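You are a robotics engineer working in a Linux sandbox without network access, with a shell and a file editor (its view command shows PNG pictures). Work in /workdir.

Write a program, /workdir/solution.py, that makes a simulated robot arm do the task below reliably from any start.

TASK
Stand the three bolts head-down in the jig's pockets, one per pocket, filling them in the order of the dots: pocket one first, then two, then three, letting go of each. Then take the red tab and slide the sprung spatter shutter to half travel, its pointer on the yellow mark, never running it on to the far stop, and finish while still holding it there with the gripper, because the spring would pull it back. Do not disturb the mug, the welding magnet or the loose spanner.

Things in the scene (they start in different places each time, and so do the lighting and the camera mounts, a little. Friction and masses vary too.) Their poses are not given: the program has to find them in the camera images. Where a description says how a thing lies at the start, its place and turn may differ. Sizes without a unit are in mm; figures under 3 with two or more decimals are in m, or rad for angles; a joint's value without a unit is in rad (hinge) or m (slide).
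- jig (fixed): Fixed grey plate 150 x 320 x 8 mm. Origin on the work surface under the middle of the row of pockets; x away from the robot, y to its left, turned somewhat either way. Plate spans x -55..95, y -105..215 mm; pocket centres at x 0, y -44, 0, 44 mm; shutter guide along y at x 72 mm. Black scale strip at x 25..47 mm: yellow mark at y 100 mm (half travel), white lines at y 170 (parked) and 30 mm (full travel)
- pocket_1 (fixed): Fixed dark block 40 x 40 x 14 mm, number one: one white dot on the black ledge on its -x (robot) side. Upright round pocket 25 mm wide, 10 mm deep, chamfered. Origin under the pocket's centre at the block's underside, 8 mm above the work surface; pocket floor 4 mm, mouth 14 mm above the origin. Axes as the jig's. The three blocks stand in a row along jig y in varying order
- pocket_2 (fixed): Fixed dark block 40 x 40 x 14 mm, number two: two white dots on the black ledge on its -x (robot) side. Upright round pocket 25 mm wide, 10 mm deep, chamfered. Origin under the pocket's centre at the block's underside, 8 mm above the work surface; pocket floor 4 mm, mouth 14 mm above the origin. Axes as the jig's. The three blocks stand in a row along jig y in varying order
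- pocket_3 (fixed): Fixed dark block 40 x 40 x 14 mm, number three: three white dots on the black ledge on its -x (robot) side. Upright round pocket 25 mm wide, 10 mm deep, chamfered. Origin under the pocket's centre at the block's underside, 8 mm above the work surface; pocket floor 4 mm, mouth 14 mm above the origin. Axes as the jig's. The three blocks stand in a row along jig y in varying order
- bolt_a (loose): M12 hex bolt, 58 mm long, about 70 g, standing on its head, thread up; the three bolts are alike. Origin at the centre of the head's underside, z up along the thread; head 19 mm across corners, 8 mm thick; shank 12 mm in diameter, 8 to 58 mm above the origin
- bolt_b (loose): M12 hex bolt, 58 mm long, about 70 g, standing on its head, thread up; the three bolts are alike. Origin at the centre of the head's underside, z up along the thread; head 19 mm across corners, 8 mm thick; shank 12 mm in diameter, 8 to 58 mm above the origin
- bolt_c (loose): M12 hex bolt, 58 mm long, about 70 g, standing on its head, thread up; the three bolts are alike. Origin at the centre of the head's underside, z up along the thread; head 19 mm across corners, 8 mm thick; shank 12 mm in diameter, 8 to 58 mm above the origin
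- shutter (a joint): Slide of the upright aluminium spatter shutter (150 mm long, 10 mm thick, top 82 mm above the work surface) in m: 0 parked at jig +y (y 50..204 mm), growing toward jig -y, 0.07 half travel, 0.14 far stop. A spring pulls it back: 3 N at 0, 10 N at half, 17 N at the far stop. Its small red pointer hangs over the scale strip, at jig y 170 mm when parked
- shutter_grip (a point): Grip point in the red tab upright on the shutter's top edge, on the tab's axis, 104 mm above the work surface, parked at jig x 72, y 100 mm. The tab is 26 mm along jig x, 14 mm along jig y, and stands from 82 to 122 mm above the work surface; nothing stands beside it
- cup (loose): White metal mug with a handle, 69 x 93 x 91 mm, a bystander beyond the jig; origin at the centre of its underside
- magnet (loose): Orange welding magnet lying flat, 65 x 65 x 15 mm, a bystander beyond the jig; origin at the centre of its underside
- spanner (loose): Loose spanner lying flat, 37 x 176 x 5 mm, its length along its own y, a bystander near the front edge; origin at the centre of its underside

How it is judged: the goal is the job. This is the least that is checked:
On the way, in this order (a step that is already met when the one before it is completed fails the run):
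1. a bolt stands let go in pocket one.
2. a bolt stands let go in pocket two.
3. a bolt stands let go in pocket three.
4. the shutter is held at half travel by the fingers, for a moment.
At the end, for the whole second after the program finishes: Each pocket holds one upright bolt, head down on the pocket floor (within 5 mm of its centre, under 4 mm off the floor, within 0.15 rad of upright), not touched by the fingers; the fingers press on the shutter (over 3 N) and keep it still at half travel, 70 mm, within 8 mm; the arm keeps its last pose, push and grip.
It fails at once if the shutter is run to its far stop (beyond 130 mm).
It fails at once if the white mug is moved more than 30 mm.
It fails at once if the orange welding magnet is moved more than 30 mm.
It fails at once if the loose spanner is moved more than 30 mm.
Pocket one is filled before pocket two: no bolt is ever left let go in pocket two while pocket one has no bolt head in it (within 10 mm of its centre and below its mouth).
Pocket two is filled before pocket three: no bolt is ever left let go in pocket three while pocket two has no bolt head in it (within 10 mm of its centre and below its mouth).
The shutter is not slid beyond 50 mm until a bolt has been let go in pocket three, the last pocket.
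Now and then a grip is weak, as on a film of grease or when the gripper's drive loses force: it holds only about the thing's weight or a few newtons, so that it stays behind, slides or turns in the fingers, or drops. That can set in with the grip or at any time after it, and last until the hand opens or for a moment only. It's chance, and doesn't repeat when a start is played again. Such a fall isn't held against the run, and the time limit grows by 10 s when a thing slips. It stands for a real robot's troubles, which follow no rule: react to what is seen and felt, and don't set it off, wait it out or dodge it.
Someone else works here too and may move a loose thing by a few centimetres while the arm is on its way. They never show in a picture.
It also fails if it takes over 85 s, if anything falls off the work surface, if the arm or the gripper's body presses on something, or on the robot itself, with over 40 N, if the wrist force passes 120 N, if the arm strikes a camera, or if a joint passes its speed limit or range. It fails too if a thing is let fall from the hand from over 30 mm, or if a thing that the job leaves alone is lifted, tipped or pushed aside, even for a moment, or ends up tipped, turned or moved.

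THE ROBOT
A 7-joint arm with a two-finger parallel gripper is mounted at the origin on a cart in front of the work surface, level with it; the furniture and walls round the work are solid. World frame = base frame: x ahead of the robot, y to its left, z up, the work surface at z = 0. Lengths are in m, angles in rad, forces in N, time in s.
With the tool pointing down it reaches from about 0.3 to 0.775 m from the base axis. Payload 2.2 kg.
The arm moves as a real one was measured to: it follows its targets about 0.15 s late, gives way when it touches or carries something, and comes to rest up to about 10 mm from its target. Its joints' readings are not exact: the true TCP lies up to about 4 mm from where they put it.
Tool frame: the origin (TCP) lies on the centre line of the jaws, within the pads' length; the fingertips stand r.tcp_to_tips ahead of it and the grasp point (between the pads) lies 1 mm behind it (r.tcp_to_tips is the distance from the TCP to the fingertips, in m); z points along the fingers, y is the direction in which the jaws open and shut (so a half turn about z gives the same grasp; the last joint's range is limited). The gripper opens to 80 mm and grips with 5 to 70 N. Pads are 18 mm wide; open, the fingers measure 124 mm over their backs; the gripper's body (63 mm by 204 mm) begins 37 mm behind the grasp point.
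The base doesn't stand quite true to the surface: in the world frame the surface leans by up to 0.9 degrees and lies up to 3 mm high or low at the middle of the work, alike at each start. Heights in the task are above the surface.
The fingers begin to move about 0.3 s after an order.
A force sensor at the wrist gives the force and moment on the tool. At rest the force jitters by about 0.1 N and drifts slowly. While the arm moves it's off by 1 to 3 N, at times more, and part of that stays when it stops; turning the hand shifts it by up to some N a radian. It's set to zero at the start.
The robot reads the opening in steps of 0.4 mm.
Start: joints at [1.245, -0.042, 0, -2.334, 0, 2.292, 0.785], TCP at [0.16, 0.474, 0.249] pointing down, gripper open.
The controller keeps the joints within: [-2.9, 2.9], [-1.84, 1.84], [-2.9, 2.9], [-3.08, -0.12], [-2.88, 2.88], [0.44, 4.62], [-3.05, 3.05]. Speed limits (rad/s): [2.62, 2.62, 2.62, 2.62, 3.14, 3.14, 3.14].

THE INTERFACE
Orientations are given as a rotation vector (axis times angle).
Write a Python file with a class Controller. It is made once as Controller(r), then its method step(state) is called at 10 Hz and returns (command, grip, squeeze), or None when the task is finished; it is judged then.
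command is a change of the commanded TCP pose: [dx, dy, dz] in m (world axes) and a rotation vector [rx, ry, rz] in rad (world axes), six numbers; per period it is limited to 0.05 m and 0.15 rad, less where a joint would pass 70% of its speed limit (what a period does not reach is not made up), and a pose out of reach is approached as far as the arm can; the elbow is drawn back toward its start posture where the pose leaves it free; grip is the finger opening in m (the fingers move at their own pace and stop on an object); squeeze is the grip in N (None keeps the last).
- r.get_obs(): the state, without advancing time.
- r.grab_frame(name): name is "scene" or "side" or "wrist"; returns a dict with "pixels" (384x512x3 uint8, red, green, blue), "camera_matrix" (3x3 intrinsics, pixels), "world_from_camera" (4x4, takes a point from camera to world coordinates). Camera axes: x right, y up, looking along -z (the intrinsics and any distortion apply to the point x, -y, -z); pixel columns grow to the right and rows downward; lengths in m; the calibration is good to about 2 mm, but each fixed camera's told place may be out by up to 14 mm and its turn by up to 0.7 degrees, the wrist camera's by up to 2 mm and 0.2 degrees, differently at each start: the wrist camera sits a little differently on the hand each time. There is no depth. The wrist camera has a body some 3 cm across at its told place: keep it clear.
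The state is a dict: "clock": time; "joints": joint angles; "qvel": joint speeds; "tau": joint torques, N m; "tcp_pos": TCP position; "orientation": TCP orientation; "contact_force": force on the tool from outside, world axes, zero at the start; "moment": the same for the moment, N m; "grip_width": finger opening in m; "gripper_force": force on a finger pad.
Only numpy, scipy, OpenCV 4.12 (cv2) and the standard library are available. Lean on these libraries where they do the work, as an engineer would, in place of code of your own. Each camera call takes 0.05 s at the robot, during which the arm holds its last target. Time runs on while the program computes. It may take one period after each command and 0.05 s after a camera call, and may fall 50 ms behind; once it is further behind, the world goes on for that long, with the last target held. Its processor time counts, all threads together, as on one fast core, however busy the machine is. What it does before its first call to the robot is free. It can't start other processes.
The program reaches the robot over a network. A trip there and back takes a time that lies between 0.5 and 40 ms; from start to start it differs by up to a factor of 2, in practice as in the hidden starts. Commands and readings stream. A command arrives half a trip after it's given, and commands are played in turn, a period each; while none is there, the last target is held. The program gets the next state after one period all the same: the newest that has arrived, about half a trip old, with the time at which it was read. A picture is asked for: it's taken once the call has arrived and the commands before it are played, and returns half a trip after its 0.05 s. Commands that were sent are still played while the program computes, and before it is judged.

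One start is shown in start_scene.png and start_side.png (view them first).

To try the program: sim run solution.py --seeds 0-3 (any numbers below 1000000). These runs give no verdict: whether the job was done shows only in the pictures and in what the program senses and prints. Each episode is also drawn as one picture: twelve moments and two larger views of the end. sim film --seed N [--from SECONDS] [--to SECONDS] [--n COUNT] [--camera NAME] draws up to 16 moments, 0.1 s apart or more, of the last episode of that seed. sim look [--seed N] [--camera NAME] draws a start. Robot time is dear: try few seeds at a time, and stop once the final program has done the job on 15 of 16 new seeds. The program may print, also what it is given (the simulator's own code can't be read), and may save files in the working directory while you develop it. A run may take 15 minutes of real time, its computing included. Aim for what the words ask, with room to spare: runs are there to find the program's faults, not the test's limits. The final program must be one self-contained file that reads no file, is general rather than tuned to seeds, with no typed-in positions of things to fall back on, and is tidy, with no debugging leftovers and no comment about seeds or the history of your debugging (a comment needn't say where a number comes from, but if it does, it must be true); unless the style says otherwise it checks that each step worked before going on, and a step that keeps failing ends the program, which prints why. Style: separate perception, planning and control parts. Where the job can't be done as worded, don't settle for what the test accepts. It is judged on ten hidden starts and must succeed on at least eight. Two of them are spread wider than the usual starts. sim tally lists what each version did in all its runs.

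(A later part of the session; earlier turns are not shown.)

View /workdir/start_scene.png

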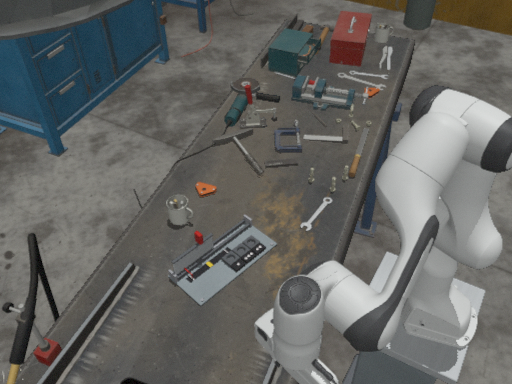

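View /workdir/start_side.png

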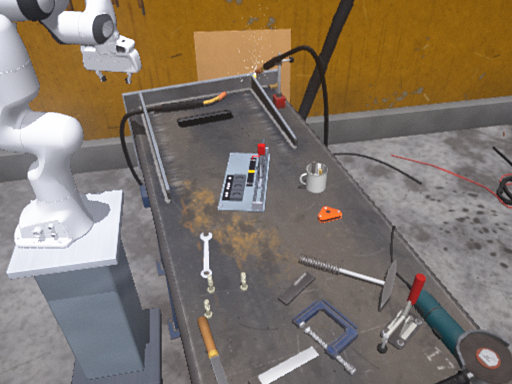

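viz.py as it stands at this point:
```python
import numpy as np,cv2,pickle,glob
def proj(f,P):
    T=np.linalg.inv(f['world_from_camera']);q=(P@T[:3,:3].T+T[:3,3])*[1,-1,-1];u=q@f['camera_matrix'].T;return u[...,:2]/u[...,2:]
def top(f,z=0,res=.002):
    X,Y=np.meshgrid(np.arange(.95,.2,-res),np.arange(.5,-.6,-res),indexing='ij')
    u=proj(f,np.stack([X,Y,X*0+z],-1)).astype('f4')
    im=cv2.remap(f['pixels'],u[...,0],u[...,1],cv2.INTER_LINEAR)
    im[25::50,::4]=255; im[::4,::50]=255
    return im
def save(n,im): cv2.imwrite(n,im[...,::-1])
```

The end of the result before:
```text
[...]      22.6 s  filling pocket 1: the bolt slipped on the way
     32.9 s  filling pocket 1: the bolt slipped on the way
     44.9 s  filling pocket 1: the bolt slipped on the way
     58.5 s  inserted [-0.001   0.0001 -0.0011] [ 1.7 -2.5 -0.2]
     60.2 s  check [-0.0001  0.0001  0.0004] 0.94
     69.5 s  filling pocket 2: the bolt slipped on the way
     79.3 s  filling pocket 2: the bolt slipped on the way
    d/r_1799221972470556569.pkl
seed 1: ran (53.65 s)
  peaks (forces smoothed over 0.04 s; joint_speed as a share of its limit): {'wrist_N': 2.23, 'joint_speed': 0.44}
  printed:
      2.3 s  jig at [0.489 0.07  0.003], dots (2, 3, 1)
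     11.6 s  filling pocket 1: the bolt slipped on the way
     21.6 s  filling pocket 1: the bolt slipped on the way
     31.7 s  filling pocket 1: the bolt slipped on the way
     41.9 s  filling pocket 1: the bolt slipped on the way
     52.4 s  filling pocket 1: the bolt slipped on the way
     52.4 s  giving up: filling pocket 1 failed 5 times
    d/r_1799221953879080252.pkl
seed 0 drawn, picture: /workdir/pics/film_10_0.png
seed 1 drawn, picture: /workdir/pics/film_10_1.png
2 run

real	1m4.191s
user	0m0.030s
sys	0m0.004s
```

```bash
cd /workdir; cat > show.py <<'E'
import sys,pickle,glob
from solution import *
from viz import save
np.set_printoptions(precision=1,suppress=True,linewidth=170)
def load(k): return pickle.load(open(glob.glob('d/r_*%s.pkl'%k)[0],'rb'))
def hand(f): return Pose(f['st']['tcp_pos'],Rotation.from_rotvec(f['st']['orientation']))
def sheet(L,t0,t1,crop=False,name='a.png',n=20):
    H={h[0]:h for h in L['held']};T=[]
    for i,f in enumerate(L['fr']):
        if not t0<=f['st']['clock']<=t1: continue
        v=View(f);im=f['pixels'].copy();m=np.repeat((v.bolt_map*255).astype('u1')[...,None],3,2)
        if i in H:
            h=hand(f);_,b,a,s=H[i];print(i,round(f['st']['clock'],1),b*1000,a*1000,round(s,2),round(f['st']['grip_width']*1000,1),round(f['st']['gripper_force'],1))
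            for p in v.project(bolt_outline(v,Bolt(h.to_world(b),h.rot.apply(a)))[0]):
                for x in (im,m): cv2.circle(x,tuple(np.round(p).astype(int).tolist()),0,(255,0,0))
        if crop: im=cv2.resize(np.hstack([im[192:,170:298],m[192:,170:298]]),None,fx=2,fy=2,interpolation=0)
        cv2.putText(im,'%d %.1f'%(i,f['st']['clock']),(5,20),0,.6,(0,255,0),2);T.append(im)
    T=T[:n];T+=[T[0]*0]*(-len(T)%4);save(name,np.vstack([np.hstack(T[i:i+4]) for i in range(0,len(T),4)]))
def trace(L,t0,t1):
    for st,p,r,tr,o in L['st']:
        if t0<=st['clock']<=t1: print('%.2f'%st['clock'],p*1000,(st['tcp_pos']-p)*1000,(Rotation.from_rotvec(st['orientation'])*Rotation.from_rotvec(r).inv()).as_rotvec()*1000,tr*1000,st['contact_force'],'%.1f %.1f'%(st['grip_width']*1000,st['gripper_force']))
if __name__=='__main__':
    L=load(sys.argv[1]);t0,t1=map(float,sys.argv[2:4])
    if 't' in sys.argv[4:]: trace(L,t0,t1)
    sheet(L,t0,t1,'c' in sys.argv[4:],sys.argv[-1] if sys.argv[-1].endswith('png') else 'a.png')
E
python3 show.py 6569 45 61 t; python3 show.py 0252 0 25 c b.png
```

View /workdir/a.png

View /workdir/b.png

```text
45.04 [532.9  21.4  37. ] [ -1.9  -0.6 -14.5] [ 0.6 -1.1 -2.1] [  6.3  -0.2  -2.7  -3.  -21.7 -12.7] [ 2.2 -2.7  0.5] 23.1 0.0
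45.14 [532.9  21.4  46.1] [  1.   -0.1 -21.9] [ 0.7 -6.7 -1.3] [  6.   -0.2  -0.5  -3.3 -19.7 -12.3] [ 1.1 -3.   0.5] 23.1 0.0
45.24 [532.9  21.4  58.7] [  4.3   0.3 -32.1] [  0.9 -13.5  -0.7] [  4.9  -0.3   1.7  -3.5 -16.2 -12.1] [ 1.3 -3.2  0. ] 23.1 0.0
45.34 [532.9  21.4  72.4] [  8.    0.5 -39.7] [  1.  -25.   -0.4] [  3.3  -0.4   3.6  -3.7 -11.1 -12. ] [ 2.2 -1.9 -0.8] 23.1 0.0
45.44 [532.9  21.4  85. ] [ 11.8   0.5 -41. ] [  0.7 -33.4  -0.4] [  1.5  -0.4   4.9  -3.8  -6.  -12. ] [ 1.5 -3.1 -1.4] 23.1 0.0
45.54 [532.9  21.4  94.1] [ 13.5   0.2 -34.7] [ -0.7 -32.8  -0.3] [ -0.2  -0.5   5.8  -3.7  -2.  -11.9] [ 1.8 -4.3 -1.2] 23.1 0.0
45.64 [532.9  21.4  98.7] [ 12.8  -0.  -22.2] [ -2.4 -28.2  -0.2] [ -1.7  -0.5   6.1  -3.4   1.4 -11.9] [ 2.4 -1.6  0. ] 23.1 0.0
45.74 [532.9  21.4  99.9] [10.  -0.2 -8.7] [ -4.  -22.3   0.1] [ -3.2  -0.4   5.9  -2.8   4.8 -11.9] [ 1.6 -2.   0.2] 23.1 0.0
45.84 [532.5  18.9 100.9] [ 6.6  2.1 -0.3] [ -5.1 -16.5   0.5] [ -4.5  -0.4   5.1  -1.8   8.2 -12. ] [ 2.1 -2.9  1.2] 23.1 0.0
45.94 [531.1   9.2 105.2] [ 4.6 11.7 -1.2] [ -5.8 -11.1   0.6] [ -5.2  -0.2   3.9  -0.3  11.  -12.2] [ 2.  -2.5 -0.1] 23.1 0.0
46.04 [528.2 -10.4 113.7] [  4.8  30.5 -10.5] [-6.4 -6.2 -0.4] [ -5.3  -0.3   3.2   1.4  12.6 -12.1] [ 2.5 -2.3 -0.5] 23.1 0.0
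46.14 [524.2 -37.2 125.3] [  7.2  52.8 -23.1] [-9.1 -2.2 -7.6] [ -5.2  -0.6   3.4   2.9  13.  -10.8] [ 2.  -0.6 -0.3] 23.1 0.0
46.24 [519.8 -66.5 138.1] [ 10.8  68.9 -33.2] [-13.9   0.3 -16.2] [-5.3 -0.9  3.8  4.1 13.  -9.5] [ 2.1 -1.7  0. ] 23.1 0.0
46.34 [515.5 -95.8 150.8] [ 14.1  73.3 -37.4] [-17.4   1.4 -22.2] [-5.5 -1.   4.1  4.8 12.9 -8.4] [ 1.3 -1.1 -4. ] 23.1 0.0
46.44 [ 511.1 -125.1  163.6] [ 15.5  69.7 -36.4] [-19.3   1.5 -27. ] [-5.7 -1.   4.3  5.5 12.8 -7.6] [ 4.7 -0.2 -2.1] 23.1 0.0
46.54 [ 506.8 -154.4  176.3] [ 14.5  65.4 -33.5] [-19.7   1.4 -29.5] [-5.8 -0.8  4.3  6.  12.8 -6.8] [ 1.7 -1.3 -0.2] 23.1 0.0
46.64 [ 502.4 -183.7  189. ] [ 12.1  64.6 -31.3] [-19.4   1.1 -29.5] [-5.8 -0.6  4.3  6.5 12.8 -6. ] [ 2.8 -2.8  0.3] 23.1 0.0
46.74 [ 498.  -213.   201.8] [  8.9  66.3 -30.9] [-19.5   0.2 -28.2] [-5.8 -0.4  4.3  7.  12.8 -5.3] [-0.7 -1.9  1.3] 23.1 0.0
46.84 [ 493.7 -242.3  214.5] [  6.7  67.9 -30.8] [-20.5  -1.  -26.9] [-5.6 -0.3  4.3  7.6 12.8 -4.6] [ 1.8 -0.9 -0.2] 23.1 0.0
46.94 [ 489.7 -269.1  226.2] [  5.3  66.1 -29.4] [-21.9  -2.1 -26. ] [-5.5 -0.2  4.3  8.1 12.9 -3.9] [ 1.8 -1.2 -1.3] 23.1 0.0
47.04 [ 486.8 -288.7  234.7] [  3.2  56.5 -24.8] [-23.3  -2.5 -25.4] [-5.4 -0.2  4.3  8.8 12.9 -3.2] [ 1.5 -4.2  0.4] 23.1 0.0
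47.14 [ 485.3 -298.4  238.9] [ -0.5  38.4 -16.2] [-24.   -2.5 -24.7] [-5.1 -0.1  4.2  9.6 13.  -2.4] [ 1.4 -3.6  1.7] 23.1 0.0
47.24 [ 485.  -300.9  240. ] [-5.1 18.  -5.5] [-23.2  -2.7 -23.5] [-4.8  0.1  4.  10.6 13.1 -1.3] [ 2.6 -4.3 -0.9] 23.1 0.0
47.34 [ 485.  -300.9  240. ] [-8.4  4.3  2.9] [-20.3  -2.4 -20.9] [-4.   0.3  3.5 12.3 13.3  0.4] [ 2.  -3.6  0.4] 23.1 0.0
47.44 [ 485.  -300.9  240. ] [-9.4 -0.1  6.4] [-17.2  -0.7 -17.1] [-2.3  0.5  2.4 15.2 13.5  3.4] [ 1.9 -3.1  0.9] 23.1 0.0
47.54 [ 485.4 -298.1  240. ] [-8.9 -1.9  5.9] [-15.    1.9 -12.9] [-0.3 -0.   1.1 19.  12.6  6.2] [ 1.8 -2.6 -0.3] 23.1 0.0
47.70 [ 487.  -287.2  240. ] [ -7.8 -10.3   2.8] [-12.3   5.5  -7.2] [ 1.4 -1.   0.2 22.7 10.9  8.3] [ 1.7 -2.4 -0.1] 23.1 0.0
47.80 [ 490.3 -265.3  240. ] [ -9.4 -31.4   1.6] [-10.4   5.9  -5.1] [ 2.5 -1.7 -0.2 25.4  9.3  9.7] [ 1.8 -3.   0.1] 23.1 0.0
47.90 [ 494.8 -235.2  240. ] [-11.1 -57.1   0.6] [-5.6  5.1  0.4] [ 3.  -1.7 -0.3 26.4  8.5  9.6] [ 2.5 -2.9 -0.8] 23.1 0.0
48.00 [ 499.7 -202.3  240. ] [ -9.7 -77.4  -0.4] [ 3.4  4.  15.6] [ 2.9 -1.3 -0.3 26.1  8.2  8.4] [ 1.1 -3.   1.2] 23.1 0.0
48.10 [ 504.7 -169.5  240. ] [ -5.4 -87.   -3.5] [12.9  7.3 25.8] [ 2.6 -1.  -0.1 25.5  7.8  7.2] [ 3.2 -3.9 -2.1] 23.1 0.0
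48.20 [ 509.6 -136.7  240. ] [ -1.4 -86.2  -6.6] [21.8 14.5 31.7] [ 2.2 -0.8  0.1 24.9  7.4  6.3] [ 4.3 -3.6 -1.9] 23.1 0.0
48.30 [ 514.5 -103.8  240. ] [  0.2 -81.5  -6.9] [28.  19.5 34.5] [ 1.9 -0.8  0.3 24.1  6.9  5.4] [ 2.4 -2.3 -0. ] 23.1 0.0
48.40 [519.4 -71.  240. ] [ -1.1 -78.6  -5.1] [31.  21.8 34.5] [ 1.6 -0.9  0.4 23.4  6.4  4.5] [ 3.4 -0.9 -0. ] 23.1 0.0
48.50 [524.4 -38.1 240. ] [ -3.9 -78.   -3.1] [32.1 23.5 33.1] [ 1.4 -0.9  0.5 22.6  5.8  3.7] [ 1.  -2.4  1.3] 23.1 0.0
48.60 [528.9  -8.  240. ] [ -6.3 -75.3  -1.9] [32.4 25.5 31.4] [ 1.3 -1.   0.5 21.8  5.1  2.9] [ 1.4 -5.4  1.1] 23.1 0.0
48.70 [532.2  13.9 240. ] [ -6.8 -64.2  -1.5] [32.4 27.4 29.9] [ 1.2 -1.1  0.6 20.9  4.4  2.1] [ 1.8 -4.3 -0.2] 23.1 0.0
48.80 [533.8  24.8 240. ] [ -5.9 -43.   -1.2] [32.2 27.3 28.2] [ 1.2 -1.2  0.6 19.9  3.6  1.3] [ 1.4 -0.9 -1.3] 23.1 0.0
48.90 [534.2  27.5 240. ] [ -5.2 -18.7  -0.8] [32.  24.9 25.6] [ 1.3 -1.4  0.6 18.5  2.5  0.2] [ 2.4 -1.6 -0.2] 23.1 0.0
49.00 [534.2  27.5 240. ] [-5.  -2.  -0.4] [31.8 22.4 21.2] [ 1.6 -1.8  0.7 16.   0.7 -1.5] [ 3.  -2.8  0.7] 23.1 0.0
49.10 [534.2  27.5 240. ] [-4.6  3.   0. ] [31.6 20.6 15.3] [ 2.3 -2.5  0.7 10.8 -2.7 -4.1] [ 2.1 -1.7 -0.1] 23.1 0.0
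49.20 [534.2  27.5 237.6] [-4.2  2.1  2.7] [31.2 19.1 10.2] [ 3.4 -2.8  0.6  2.7 -7.5 -6.2] [ 1.5 -1.9  0.1] 23.1 0.0
49.36 [534.3  27.2 228. ] [-3.5 -0.1 12.6] [27.2 15.7  4.8] [  4.4  -2.7   0.4  -5.3 -12.2  -7.6] [ 1.8 -2.3  0.3] 23.1 0.0
49.46 [534.5  26.6 208.7] [-3.  -0.2 32. ] [22.7 13.   2.6] [  5.1  -2.4  -0.1 -11.6 -15.7  -8.3] [ 1.9 -2.9  0.5] 23.1 0.0
49.56 [534.7  25.9 182.2] [-2.2  0.2 55.5] [15.5  9.2  0.6] [  5.5  -2.1  -1.1 -14.5 -17.5  -8.4] [ 2.1 -2.6  2.2] 23.1 0.0
49.66 [534.9  25.1 153.2] [-2.4  0.9 72.1] [ 8.1  7.2 -1.1] [  5.7  -2.1  -1.9 -15.2 -18.2  -8.3] [ 1.6 -1.9  2.4] 28.4 0.0
49.76 [535.1  24.3 126.7] [-3.3  1.3 75.2] [ 2.4  8.1 -2.3] [  5.8  -2.   -2.3 -15.4 -18.6  -8.2] [ 1.7 -3.5  1.1] 37.4 0.0
49.86 [535.3  23.7 107.5] [-4.2  1.  64. ] [-0.3 10.4 -3.1] [  6.   -2.   -2.5 -15.4 -19.   -8.1] [ 1.3 -1.2 -0.5] 39.7 0.0
49.96 [535.3  23.5  97.8] [-4.2  0.2 42.5] [-1.  12.  -3.8] [  6.1  -2.   -2.6 -15.3 -19.5  -7.9] [ 1.1 -1.6 -2. ] 40.1 0.0
50.06 [535.4  23.4  95.4] [-3.8 -0.6 18.6] [-0.6 11.4 -4.2] [  6.3  -1.9  -2.5 -15.3 -20.1  -7.7] [ 2.9 -1.4 -1.2] 40.1 0.0
50.16 [535.4  23.4  95.4] [-3.5 -1.   1.3] [-0.2  8.8 -4.2] [  6.7  -1.8  -1.9 -15.3 -21.   -7.3] [ 1.3 -2.  -1.5] 40.1 0.0
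50.26 [535.4  23.4  95.4] [-1.7 -0.8 -5. ] [-0.2  4.5 -3.9] [  7.   -1.6  -0.8 -15.3 -21.8  -6.5] [ 1.9 -2.3 -1.1] 40.1 0.0
50.36 [535.4  23.4  94.7] [ 0.7 -0.4 -3.3] [-1.  -0.4 -2.9] [  6.4  -1.6   0.  -14.9 -20.9  -5.9] [ 1.9 -2.8 -0.3] 40.1 0.0
50.52 [535.4  23.2  91.6] [3.4 0.3 1.6] [-2.2 -5.9 -1.6] [  5.4  -1.6   0.7 -14.2 -19.1  -5.4] [ 1.8 -2.4 -0.2] 40.1 0.0
50.62 [535.4  22.8  85.6] [3.5 0.5 7.7] [-2.8 -6.  -1.4] [  4.3  -1.6   1.2 -13.4 -17.4  -5. ] [ 1.7 -2.2 -0.1] 40.1 0.0
50.72 [535.4  22.3  77.3] [ 3.4  0.8 15.9] [-3.6 -5.9 -1.6] [  3.3  -1.5   1.1 -12.3 -15.7  -4.5] [ 1.9 -2.2 -0.1] 40.1 0.0
50.82 [535.4  22.3  68.3] [ 2.2  0.3 23.9] [-4.6 -3.2 -2. ] [  2.8  -1.4   0.2 -11.2 -14.9  -4. ] [ 1.8 -1.7  1.2] 40.1 0.0
50.92 [535.4  22.3  59.2] [-0.6 -0.2 28.5] [-5.3  3.8 -2.6] [  2.9  -1.3  -1.2 -10.1 -15.7  -3.5] [ 0.7 -1.9  0.7] 40.1 0.0
51.02 [535.4  22.3  50.9] [-2.7 -0.5 28.5] [-4.9  7.8 -3.2] [  3.4  -1.2  -2.4  -9.2 -17.1  -2.9] [ 1.9 -2.4  0.7] 40.1 0.0
51.12 [535.4  22.3  44.8] [-4.1 -0.5 23.5] [-3.6  8.9 -3.5] [  4.1  -1.2  -3.3  -8.6 -18.6  -2.3] [ 1.  -2.8  0.7] 40.1 0.0
51.22 [535.4  22.3  41.8] [-5.4 -0.4 15.1] [-2.1  7.9 -3.8] [  5.1  -1.1  -3.7  -8.2 -20.1  -1.7] [ 2.7 -2.6 -0.3] 40.1 0.0
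51.32 [535.4  22.3  41.1] [-5.6 -0.3  6.5] [-1.   5.6 -3.9] [  6.2  -1.   -3.7  -8.  -21.2  -0.9] [ 2.1 -3.1  0.6] 40.1 0.0
51.42 [535.4  22.3  41.1] [-4.2 -0.2  0.8] [-0.6  2.6 -3.9] [  7.2  -1.   -3.4  -7.8 -21.9   0.1] [ 1.7 -2.3 -0.4] 40.1 0.0
51.52 [535.4  22.3  41.1] [-2.1 -0.1 -1.3] [-0.8 -0.2 -3.7] [  7.8  -1.   -2.9  -7.6 -21.8   1.2] [ 2.3 -2.2 -0.4] 40.1 0.0
51.62 [535.4  22.3  41.1] [-0.1 -0.  -1. ] [-1.3 -3.  -3.5] [  7.8  -0.9  -2.6  -7.3 -21.    2.2] [ 2.1 -2.3 -0.2] 40.1 0.0
51.72 [535.4  22.3  41.1] [ 1.5  0.1 -0.1] [-1.6 -5.9 -3.1] [  7.4  -1.   -2.6  -6.8 -19.2   3.1] [ 1.8 -2.7  0.5] 40.1 0.0
51.82 [535.4  22.3  41.1] [2.  0.1 0.2] [-2.  -6.9 -2.9] [  6.8  -1.   -2.7  -6.2 -17.1   4. ] [ 2.  -2.8  0. ] 40.1 0.0
51.92 [535.4  22.3  41.1] [2.1 0.  0.2] [-2.3 -7.  -2.8] [  6.2  -1.   -2.7  -5.5 -15.    4.9] [ 1.9 -2.6  0.1] 40.1 0.0
52.02 [535.4  22.3  41.1] [2.  0.  0.2] [-2.6 -7.  -2.8] [  5.6  -1.   -2.8  -4.7 -12.9   5.7] [ 1.8 -2.8  0.2] 40.1 0.0
52.12 [535.4  22.3  41.1] [ 2.  -0.   0.2] [-2.7 -7.  -2.8] [  5.   -1.   -2.9  -3.9 -10.8   6.5] [ 1.7 -2.7 -0.1] 40.1 0.0
52.22 [535.4  22.3  41.1] [ 2.  -0.1  0.2] [-2.8 -7.  -2.8] [ 4.3 -1.  -2.9 -3.  -8.7  7.4] [ 2.  -2.6 -0.1] 40.1 0.0
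52.32 [535.4  22.3  41.1] [ 2.  -0.1  0.2] [-2.8 -6.9 -2.8] [ 3.7 -0.9 -3.  -2.2 -6.6  8.2] [ 1.7 -2.8 -0.2] 40.1 0.0
52.42 [535.4  22.3  41.1] [ 2.  -0.1  0.1] [-2.8 -6.7 -2.8] [ 3.2 -0.9 -3.  -1.4 -4.7  9.1] [ 1.8 -2.8  0.3] 40.1 0.0
52.58 [535.4  22.3  41.1] [ 1.8 -0.1 -0.2] [-2.8 -6.1 -2.8] [ 2.6 -0.9 -2.9 -0.5 -2.9  9.9] [ 1.7 -2.6  0. ] 40.1 0.0
52.67 [535.4  22.3  41.1] [ 1.7 -0.1 -0.3] [-2.8 -5.9 -2.2] [ 2.1 -0.8 -2.8  0.3 -1.1 10.6] [ 2.1 -2.7 -0.3] 40.1 0.0
52.77 [535.4  22.3  41.1] [ 1.7 -0.1 -0.4] [-2.8 -5.8 -1. ] [ 1.6 -0.8 -2.7  1.2  0.7 10.9] [ 2.1 -2.4 -0.1] 40.1 0.0
52.88 [535.4  22.3  41.1] [ 1.5 -0.2 -0.5] [-2.9 -5.5  0.4] [ 1.1 -0.7 -2.6  2.   2.3 10.7] [ 2.  -2.2  0.1] 34.4 0.0
52.98 [535.4  22.3  41.1] [ 1.2 -0.2 -0.7] [-2.9 -4.9  1.7] [ 0.8 -0.7 -2.4  2.9  3.8 10.2] [ 1.6 -2.8  0.2] 24.9 0.0
53.08 [535.4  22.3  41.1] [ 1.  -0.2 -0.8] [-2.6 -4.4  2.4] [ 0.5 -0.6 -2.1  3.7  5.1  9.5] [ 1.6 -2.5  0.4] 15.1 0.0
53.17 [535.4  22.3  41.1] [ 0.9 -0.2 -0.9] [-1.8 -4.2  2.4] [ 0.2 -0.5 -1.9  4.2  6.4  8.8] [ 2.1 -2.7  0.9] 10.2 40.0
53.27 [535.4  22.3  42.7] [ 0.9 -0.3 -2.5] [-0.9 -4.1  1.9] [-0.1 -0.5 -1.6  4.4  7.6  8.3] [ 1.8 -2.9  1. ] 10.2 40.0
53.43 [535.4  22.3  47.7] [ 0.9 -0.3 -7.5] [ 0.2 -4.   1.1] [-0.3 -0.4 -1.3  4.3  8.8  8. ] [ 1.7 -2.5  0.9] 10.2 40.0
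53.53 [535.4  22.3  54.4] [  0.9  -0.3 -14.2] [ 0.6 -4.   0.6] [-0.6 -0.3 -0.8  4.1 10.   7.8] [ 1.8 -2.9  0.5] 10.2 40.0
53.63 [535.4  22.3  59.4] [  1.   -0.2 -19.1] [ 1.1 -4.2  0.2] [-0.9 -0.3  0.6  3.8 11.1  7.7] [ 1.8 -2.3 -0.6] 10.2 40.0
53.73 [535.4  22.3  61.1] [  1.6   0.  -18.6] [ 1.4 -5.4 -0.1] [-1.3 -0.3  2.8  3.5 12.4  7.8] [ 1.6 -2.3 -1. ] 10.2 40.0
53.83 [535.4  22.3  61.1] [  2.7   0.2 -12.8] [ 1.  -5.9 -0.2] [-1.9 -0.3  5.   3.2 13.9  7.8] [ 1.4 -2.9 -1.2] 10.2 40.0
53.93 [535.5  26.3  62.5] [ 3.6 -3.7 -7. ] [ 0.1 -5.  -0.2] [-2.9 -0.4  5.5  3.4 14.8  7.9] [ 2.2 -2.5 -0.4] 10.2 40.0
54.10 [535.5  26.3  64.7] [ 3.1 -3.6 -2.6] [-0.9 -0.8 -0.1] [-3.8 -0.5  5.2  3.6 15.   7.9] [ 2.3 -2.9 -0.4] 10.2 40.0
54.20 [535.5  26.3  69.2] [ 1.9 -2.4 -6.9] [-0.9  1.5  1.7] [-4.4 -0.3  5.   3.9 14.6  7.4] [ 1.7 -3.  -0.6] 10.2 40.0
54.30 [535.5  26.3  71.5] [ 1.1 -0.  -9. ] [-0.3  2.7  4.5] [-4.7 -0.3  5.4  4.  13.8  6.1] [ 2.4 -2.3 -0.8] 10.2 40.0
54.40 [535.5  26.3  71.5] [ 0.9  0.9 -7. ] [-0.   2.5  5.1] [-5.  -0.6  6.1  4.  13.1  4.7] [ 2.2 -2.  -0.7] 10.2 40.0
54.50 [535.5  26.3  71.5] [ 1.   0.5 -3.3] [-0.4  1.5  3.8] [-5.2 -0.7  6.8  4.1 12.7  3.6] [ 2.  -2.1 -1.1] 10.2 40.0
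54.60 [535.5  26.3  71.5] [ 0.6 -0.1  0.1] [-0.7  0.8  2.1] [-5.4 -0.7  6.8  4.3 12.5  3. ] [ 2.1 -3.1 -0.3] 10.2 40.0
54.70 [536.3  26.   71.5] [-1.2 -0.2  1.5] [-0.8  0.8  0.9] [-5.1 -0.6  6.3  4.5 12.1  2.9] [ 1.8 -2.5 -0.2] 10.2 40.0
54.86 [539.7  25.   71.5] [-5.8  0.8  1.3] [-0.7  2.3  0.1] [-4.7 -0.5  5.9  4.7 11.5  2.9] [ 1.7 -2.5 -0.8] 10.2 40.0
54.96 [546.6  23.   71.5] [-12.7   2.8   1.2] [-0.6  2.5 -0. ] [-4.1 -0.4  5.5  4.9 10.7  3.1] [ 1.8 -2.2 -0.4] 10.2 40.0
55.06 [556.   20.3  71.6] [-22.    5.    1.2] [-0.8  2.2 -0.8] [-2.9 -0.3  5.1  5.1 10.1  3.5] [ 0.7 -2.4 -1.3] 10.2 40.0
55.16 [566.2  17.4  71.6] [-29.4   6.5   3. ] [-1.5 -2.9 -2.5] [-1.4 -0.3  4.4  5.4 10.8  4.4] [ 1.4 -3.3 -1.3] 10.2 40.0
55.26 [576.5  14.4  71.7] [-33.3   7.1   7. ] [-2.7 -9.1 -3.4] [ 0.2 -0.3  3.1  5.9 12.5  5.2] [ 0.3 -2.7 -0.2] 10.2 40.0
55.36 [586.7  11.4  71.7] [-34.1   7.2  10.4] [ -4.1 -12.8  -3.5] [ 1.6 -0.3  1.5  6.6 14.4  5.9] [ 2.4 -4.2 -0.2] 10.2 40.0
55.46 [596.2   8.7  71.8] [-32.6   7.1  10.8] [ -5.2 -13.2  -3. ] [ 2.7 -0.3 -0.1  7.3 16.3  6.5] [ 1.7 -2.3  0.4] 10.2 40.0
55.56 [603.    6.7  71.8] [-28.    6.4   8.7] [ -6.4 -11.4  -2.2] [ 3.8 -0.4 -1.3  8.2 17.9  7. ] [ 1.9 -3.3 -2.2] 10.2 40.0
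55.66 [606.4   5.7  71.8] [-20.2   4.8   5.6] [-7.4 -9.  -1.7] [ 4.6 -0.5 -2.2  9.3 19.3  7.3] [ 2.1 -3.1 -0.7] 10.2 40.0
55.76 [607.3   5.5  71.8] [-11.1   2.7   2.8] [-7.6 -6.2 -1.4] [ 5.3 -0.6 -2.7 10.7 20.5  7.7] [ 2.8 -2.  -0.6] 10.2 40.0
55.86 [607.3   5.5  71.5] [-3.8  1.   0.9] [-7.1 -3.  -1.1] [ 5.6 -0.6 -2.9 12.4 21.2  7.9] [ 1.5 -2.2 -0.5] 10.2 40.0
55.96 [607.3   5.5  70.5] [0.3 0.1 0.3] [-6.4  0.4 -0.7] [ 5.4 -0.6 -2.6 14.1 21.   8.1] [ 1.5 -2.7 -0.9] 10.2 40.0
56.06 [607.3   5.5  69.1] [ 1.9 -0.1  0.6] [-5.4  3.1 -0.2] [ 4.9 -0.6 -2.  15.8 20.1  8.2] [ 2.1 -2.5 -0.3] 10.2 40.0
56.16 [607.3   5.5  68.1] [2.1 0.  1.1] [-4.5  4.6  0.3] [ 4.2 -0.6 -1.5 17.1 18.7  8.1] [ 2.  -2.4 -0.6] 10.2 40.0
56.26 [607.3   5.5  67.8] [2.  0.1 1.1] [-3.4  5.3  0.6] [ 3.7 -0.6 -1.3 18.1 17.1  7.9] [ 1.9 -2.7 -0.6] 10.2 40.0
56.36 [607.3   5.5  67.8] [1.7 0.1 0.6] [-2.4  6.2  0.7] [ 3.1 -0.7 -1.2 18.8 15.3  7.7] [ 2.2 -2.5 -0.7] 10.2 40.0
56.46 [607.3   5.5  67.8] [1.5 0.  0.1] [-1.5  7.   0.7] [ 2.7 -0.7 -1.2 19.2 13.2  7.5] [ 1.8 -2.4 -0.7] 10.2 40.0
56.56 [607.3   5.5  67.8] [ 1.5 -0.1  0. ] [-0.7  7.2  0.6] [ 2.2 -0.6 -1.2 19.5 11.1  7.3] [ 2.  -2.7 -0.4] 10.2 40.0
56.66 [607.3   5.5  67.8] [ 1.5 -0.1  0. ] [-0.2  7.2  0.5] [ 1.8 -0.6 -1.2 19.5  8.9  7.2] [ 2.  -2.6 -0.7] 10.2 40.0
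56.76 [607.3   5.5  67.8] [ 1.4 -0.1 -0. ] [0.2 7.3 0.4] [ 1.3 -0.6 -1.2 19.5  6.7  7.1] [ 2.  -2.6 -0.4] 10.2 40.0
56.86 [607.3   5.5  67.8] [ 1.1 -0.1 -0.3] [0.5 8.1 0.2] [ 1.  -0.5 -1.2 19.3  4.3  7. ] [ 1.7 -2.8 -0.6] 10.2 40.0
56.96 [607.3   5.5  67.6] [ 0.5 -0.1 -0.5] [0.6 9.2 0.1] [ 1.  -0.5 -1.2 19.1  1.4  7. ] [ 1.5 -2.4 -0.3] 10.2 40.0
57.12 [607.3   5.5  67. ] [-0.1 -0.1 -0.4] [ 0.7 10.5  0. ] [ 1.  -0.5 -1.2 18.9 -1.8  7. ] [ 1.7 -2.5 -0.4] 10.2 40.0
57.23 [607.3   5.5  65.6] [-0.3 -0.1  0.9] [ 0.7 10.8 -0. ] [ 1.1 -0.4 -1.2 18.7 -5.   7. ] [ 2.3 -2.5 -0.6] 10.2 40.0
57.33 [607.3   5.5  63.8] [-0.6 -0.1  2.4] [ 0.7 11.6 -0. ] [ 1.3 -0.4 -1.2 18.5 -8.5  7. ] [ 2.  -2.8 -0.4] 10.2 40.0
57.42 [607.3   5.5  61.8] [-1.3 -0.1  3.9] [ 0.7 13.  -0. ] [  1.7  -0.4  -1.2  18.3 -12.4   7. ] [ 2.  -2.5 -0.6] 10.2 40.0
57.52 [607.3   5.5  59.8] [-2.2 -0.1  5.2] [ 0.7 14.3  0. ] [  2.3  -0.4  -1.2  18.1 -16.6   7. ] [ 2.5 -2.5 -0.5] 10.2 40.0
57.62 [607.3   5.5  57.8] [-2.6 -0.1  6.3] [ 0.7 12.5 -0. ] [  3.1  -0.3  -1.2  17.9 -20.2   7. ] [ 1.5 -2.7 -1. ] 10.2 40.0
57.73 [607.3   5.5  55.8] [-2.4 -0.1  7. ] [0.8 8.5 0. ] [  3.7  -0.3  -1.2  17.6 -22.6   7. ] [ 1.8 -2.7 -0.6] 10.2 40.0
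57.83 [607.3   5.5  54. ] [-2. -0.  7.] [1.  5.1 0. ] [  4.3  -0.3  -1.2  17.4 -24.1   7. ] [ 1.7 -2.7  0.2] 10.2 40.0
57.92 [607.3   5.5  52.6] [-1.8 -0.   5.7] [1.1 2.2 0. ] [  4.8  -0.3  -1.2  17.  -24.8   7. ] [ 1.6 -2.3 -0.4] 10.2 40.0
58.02 [607.3   5.5  52. ] [-1.6  0.   3.9] [ 1.2 -0.1 -0. ] [  5.3  -0.3  -1.2  16.7 -24.7   7. ] [ 2.  -2.2 -0.2] 10.2 40.0
58.12 [607.3   5.5  51.8] [-1.5  0.   2.3] [ 1.3 -1.9 -0. ] [  5.7  -0.3  -1.2  16.3 -24.2   7. ] [ 2.  -2.2 -0.4] 10.2 40.0
58.23 [607.3   5.5  51.8] [-1.2  0.   1.9] [ 1.3 -3.7  0.1] [  6.1  -0.3  -1.2  16.  -23.1   7. ] [ 1.7 -2.5 -0.4] 10.2 40.0
58.33 [607.3   5.5  51.8] [-1.1  0.   1.9] [ 1.3 -3.8  0. ] [  6.4  -0.3  -1.2  15.6 -21.9   7. ] [ 1.7 -2.3  0.1] 10.2 40.0
58.42 [607.3   5.5  51.8] [-1.1  0.   1.9] [ 1.3 -3.8  0. ] [  6.7  -0.3  -1.2  15.2 -20.8   7. ] [ 1.7 -2.3 -0.1] 10.2 40.0
58.52 [607.3   5.5  51.8] [-1.1  0.   1.9] [ 1.3 -3.9  0. ] [  7.1  -0.4  -1.7  14.8 -19.6   7. ] [ 1.7 -2.5 -0.2] 10.2 40.0
58.62 [607.3   5.5  51.8] [-0.9  0.   1.9] [ 1.3 -4.1 -0. ] [  7.4  -0.4  -2.3  14.4 -18.4   7. ] [ 1.4 -2.4 -0.2] 10.2 40.0
58.73 [607.3   5.5  51.8] [-0.5  0.   1.9] [ 1.3 -4.5 -0. ] [  7.5  -0.4  -2.9  14.  -17.1   7. ] [ 1.3 -2.4  0.4] 10.2 40.0
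58.83 [607.3   5.5  51.8] [-0.1  0.   1.9] [ 1.3 -5.1 -0. ] [  7.5  -0.4  -3.4  13.6 -15.5   7. ] [ 1.5 -2.2  1.2] 10.2 40.0
58.92 [607.3   5.5  51.8] [0.3 0.  1.7] [ 1.3 -5.4 -0. ] [  7.4  -0.4  -3.9  13.2 -13.9   7. ] [ 2.  -2.1  0.3] 15.5 0.0
59.02 [607.3   5.5  51.8] [0.5 0.1 0.8] [ 1.4 -4.6 -0. ] [  7.3  -0.4  -4.2  12.8 -12.5   7. ] [ 1.4 -2.4  0.5] 21.9 0.0
59.12 [607.3   5.5  51.8] [ 0.6  0.  -0.2] [ 1.4 -3.6 -0.1] [  7.1  -0.4  -4.1  12.4 -11.4   7. ] [ 2.1 -2.6  0.3] 23.1 0.0
59.23 [607.3   5.5  52.6] [ 0.7  0.1 -1.7] [ 1.4 -3.1 -0.1] [  6.9  -0.4  -3.8  12.  -10.5   7.1] [ 1.8 -2.5 -0. ] 23.1 0.0
59.33 [607.3   5.5  56. ] [ 0.9  0.1 -5.2] [ 1.4 -3.2 -0.1] [ 6.6 -0.5 -3.5 11.5 -9.5  7.1] [ 2.  -2.5  0.1] 23.1 0.0
59.42 [607.3   5.5  62.6] [  1.1   0.  -11.6] [ 1.4 -3.7 -0.1] [ 6.3 -0.5 -3.2 11.1 -8.4  7.1] [ 1.7 -2.6 -0.1] 23.1 0.0
59.52 [607.3   5.5  71.8] [  2.1   0.1 -20.1] [ 1.4 -5.7 -0. ] [ 5.7 -0.5 -2.4 10.7 -6.8  7.1] [ 1.4 -2.9 -0.1] 23.1 0.0
59.62 [607.3   5.5  81.8] [  4.5   0.1 -28.2] [  1.4 -10.6  -0.1] [ 4.6 -0.5 -0.9 10.4 -4.3  7.1] [ 1.8 -2.5 -0.5] 23.1 0.0
59.73 [607.3   5.5  91. ] [  7.7   0.1 -32.7] [  1.4 -19.3  -0.1] [ 3.1 -0.5  0.9 10.1 -0.5  7.2] [ 2.8 -2.1 -0.3] 23.1 0.0
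59.83 [607.3   5.5  97.6] [  9.6   0.  -30.2] [  1.3 -23.5  -0.1] [ 1.5 -0.5  2.6  9.9  3.5  7.2] [ 0.8 -2.4 -0.1] 23.1 0.0
59.92 [607.3   5.5 101. ] [ 10.6  -0.1 -20.9] [  0.9 -22.2  -0.1] [-0.3 -0.5  3.7  9.8  7.3  7.2] [ 2.3 -3.1 -0.1] 23.1 0.0
60.02 [607.3   5.5 101.8] [10.2 -0.2 -9.4] [  0.4 -17.7  -0. ] [-2.3 -0.5  4.1  9.7 10.7  7.2] [ 2.2 -2.3 -0.5] 23.1 0.0
60.12 [606.3   3.1 102.9] [ 8.8  2.1 -2.3] [  0.1 -11.7   0. ] [-3.8 -0.4  3.7  9.7 12.7  7.2] [ 2.1 -3.   0.8] 23.1 0.0
60.28 [602.6  -6.2 107. ] [ 7.9 11.5 -3.6] [-0.1 -3.4  0.1] [-4.7 -0.3  3.3  9.7 13.6  7.2] [ 1.9 -1.9  0.8] 23.1 0.0
60.38 [595.2 -25.  115.4] [ 13.2  30.  -13.3] [-0.3  0.6 -0.2] [-5.1 -0.6  3.4  9.8 13.5  7.2] [ 2.2 -1.5 -0.5] 23.1 0.0
60.48 [585.  -50.7 126.9] [ 21.2  51.6 -25. ] [-2.7  3.3 -1.5] [-5.4 -1.   3.9 10.3 12.9  7.5] [ 2.  -0.2  0.1] 23.1 0.0
60.58 [573.9 -78.9 139.5] [ 28.9  65.8 -33.7] [-7.4  3.5 -3.1] [-5.8 -1.3  4.4 10.9 12.6  7.7] [ 2.3 -0.2 -1.7] 23.1 0.0
60.68 [ 562.8 -107.   152.1] [ 33.5  68.4 -36.8] [-12.8   4.1  -5.8] [-6.1 -1.3  4.7 11.4 12.4  8. ] [ 3.1 -1.7 -1.5] 23.1 0.0
60.78 [ 551.7 -135.1  164.6] [ 34.6  64.3 -35.4] [-15.4   5.1  -9.5] [-6.3 -1.2  4.8 11.9 12.3  8.3] [ 2.6 -2.5  0.3] 23.1 0.0
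60.88 [ 540.6 -163.2  177.2] [ 33.   60.5 -32.5] [-15.2   5.9 -12.1] [-6.4 -1.   4.8 12.3 12.1  8.6] [ 4.1 -2.5  0.5] 23.1 0.0
60.98 [ 529.5 -191.3  189.8] [ 30.7  59.9 -30.4] [-14.2   6.5 -12.7] [-6.5 -0.7  4.8 12.7 12.   8.9] [ 3.2 -3.3  1. ] 23.1 0.0
32 53.3 [-0.4  0.2 37.6] [    2.3    -0.7 -1000. ] 0.84 10.2 40.0
33 54.0 [ 0.   0.1 40. ] [    9.     -0.7 -1000. ] 0.86 10.2 40.0
34 54.8 [ 0.   0.1 37.9] [   -1.3    -0.7 -1000. ] 0.84 10.2 40.0
35 57.0 [-0.4  0.1 37.6] [    2.3    -0.7 -1000. ] 0.85 10.2 40.0
6 8.0 [ 0.3 -1.8 37.8] [   -8.5    -0.  -1000. ] 0.89 10.2 40.0
7 8.6 [ 0.4 -1.9 40.2] [ -10.4   -0.  -999.9] 0.89 10.2 40.0
8 9.1 [ 1.9  5.9 37.5] [   -9.7    -0.  -1000. ] 0.87 10.2 40.0
12 18.0 [-0.4 -1.9 38. ] [   -7.6     1.2 -1000. ] 0.88 10.2 40.0
13 18.6 [-0.2 -2.1 40.4] [   -8.      1.2 -1000. ] 0.88 10.2 40.0
14 19.1 [-2.4  3.2 38.2] [   -4.8     1.2 -1000. ] -0.06 10.2 40.0
```

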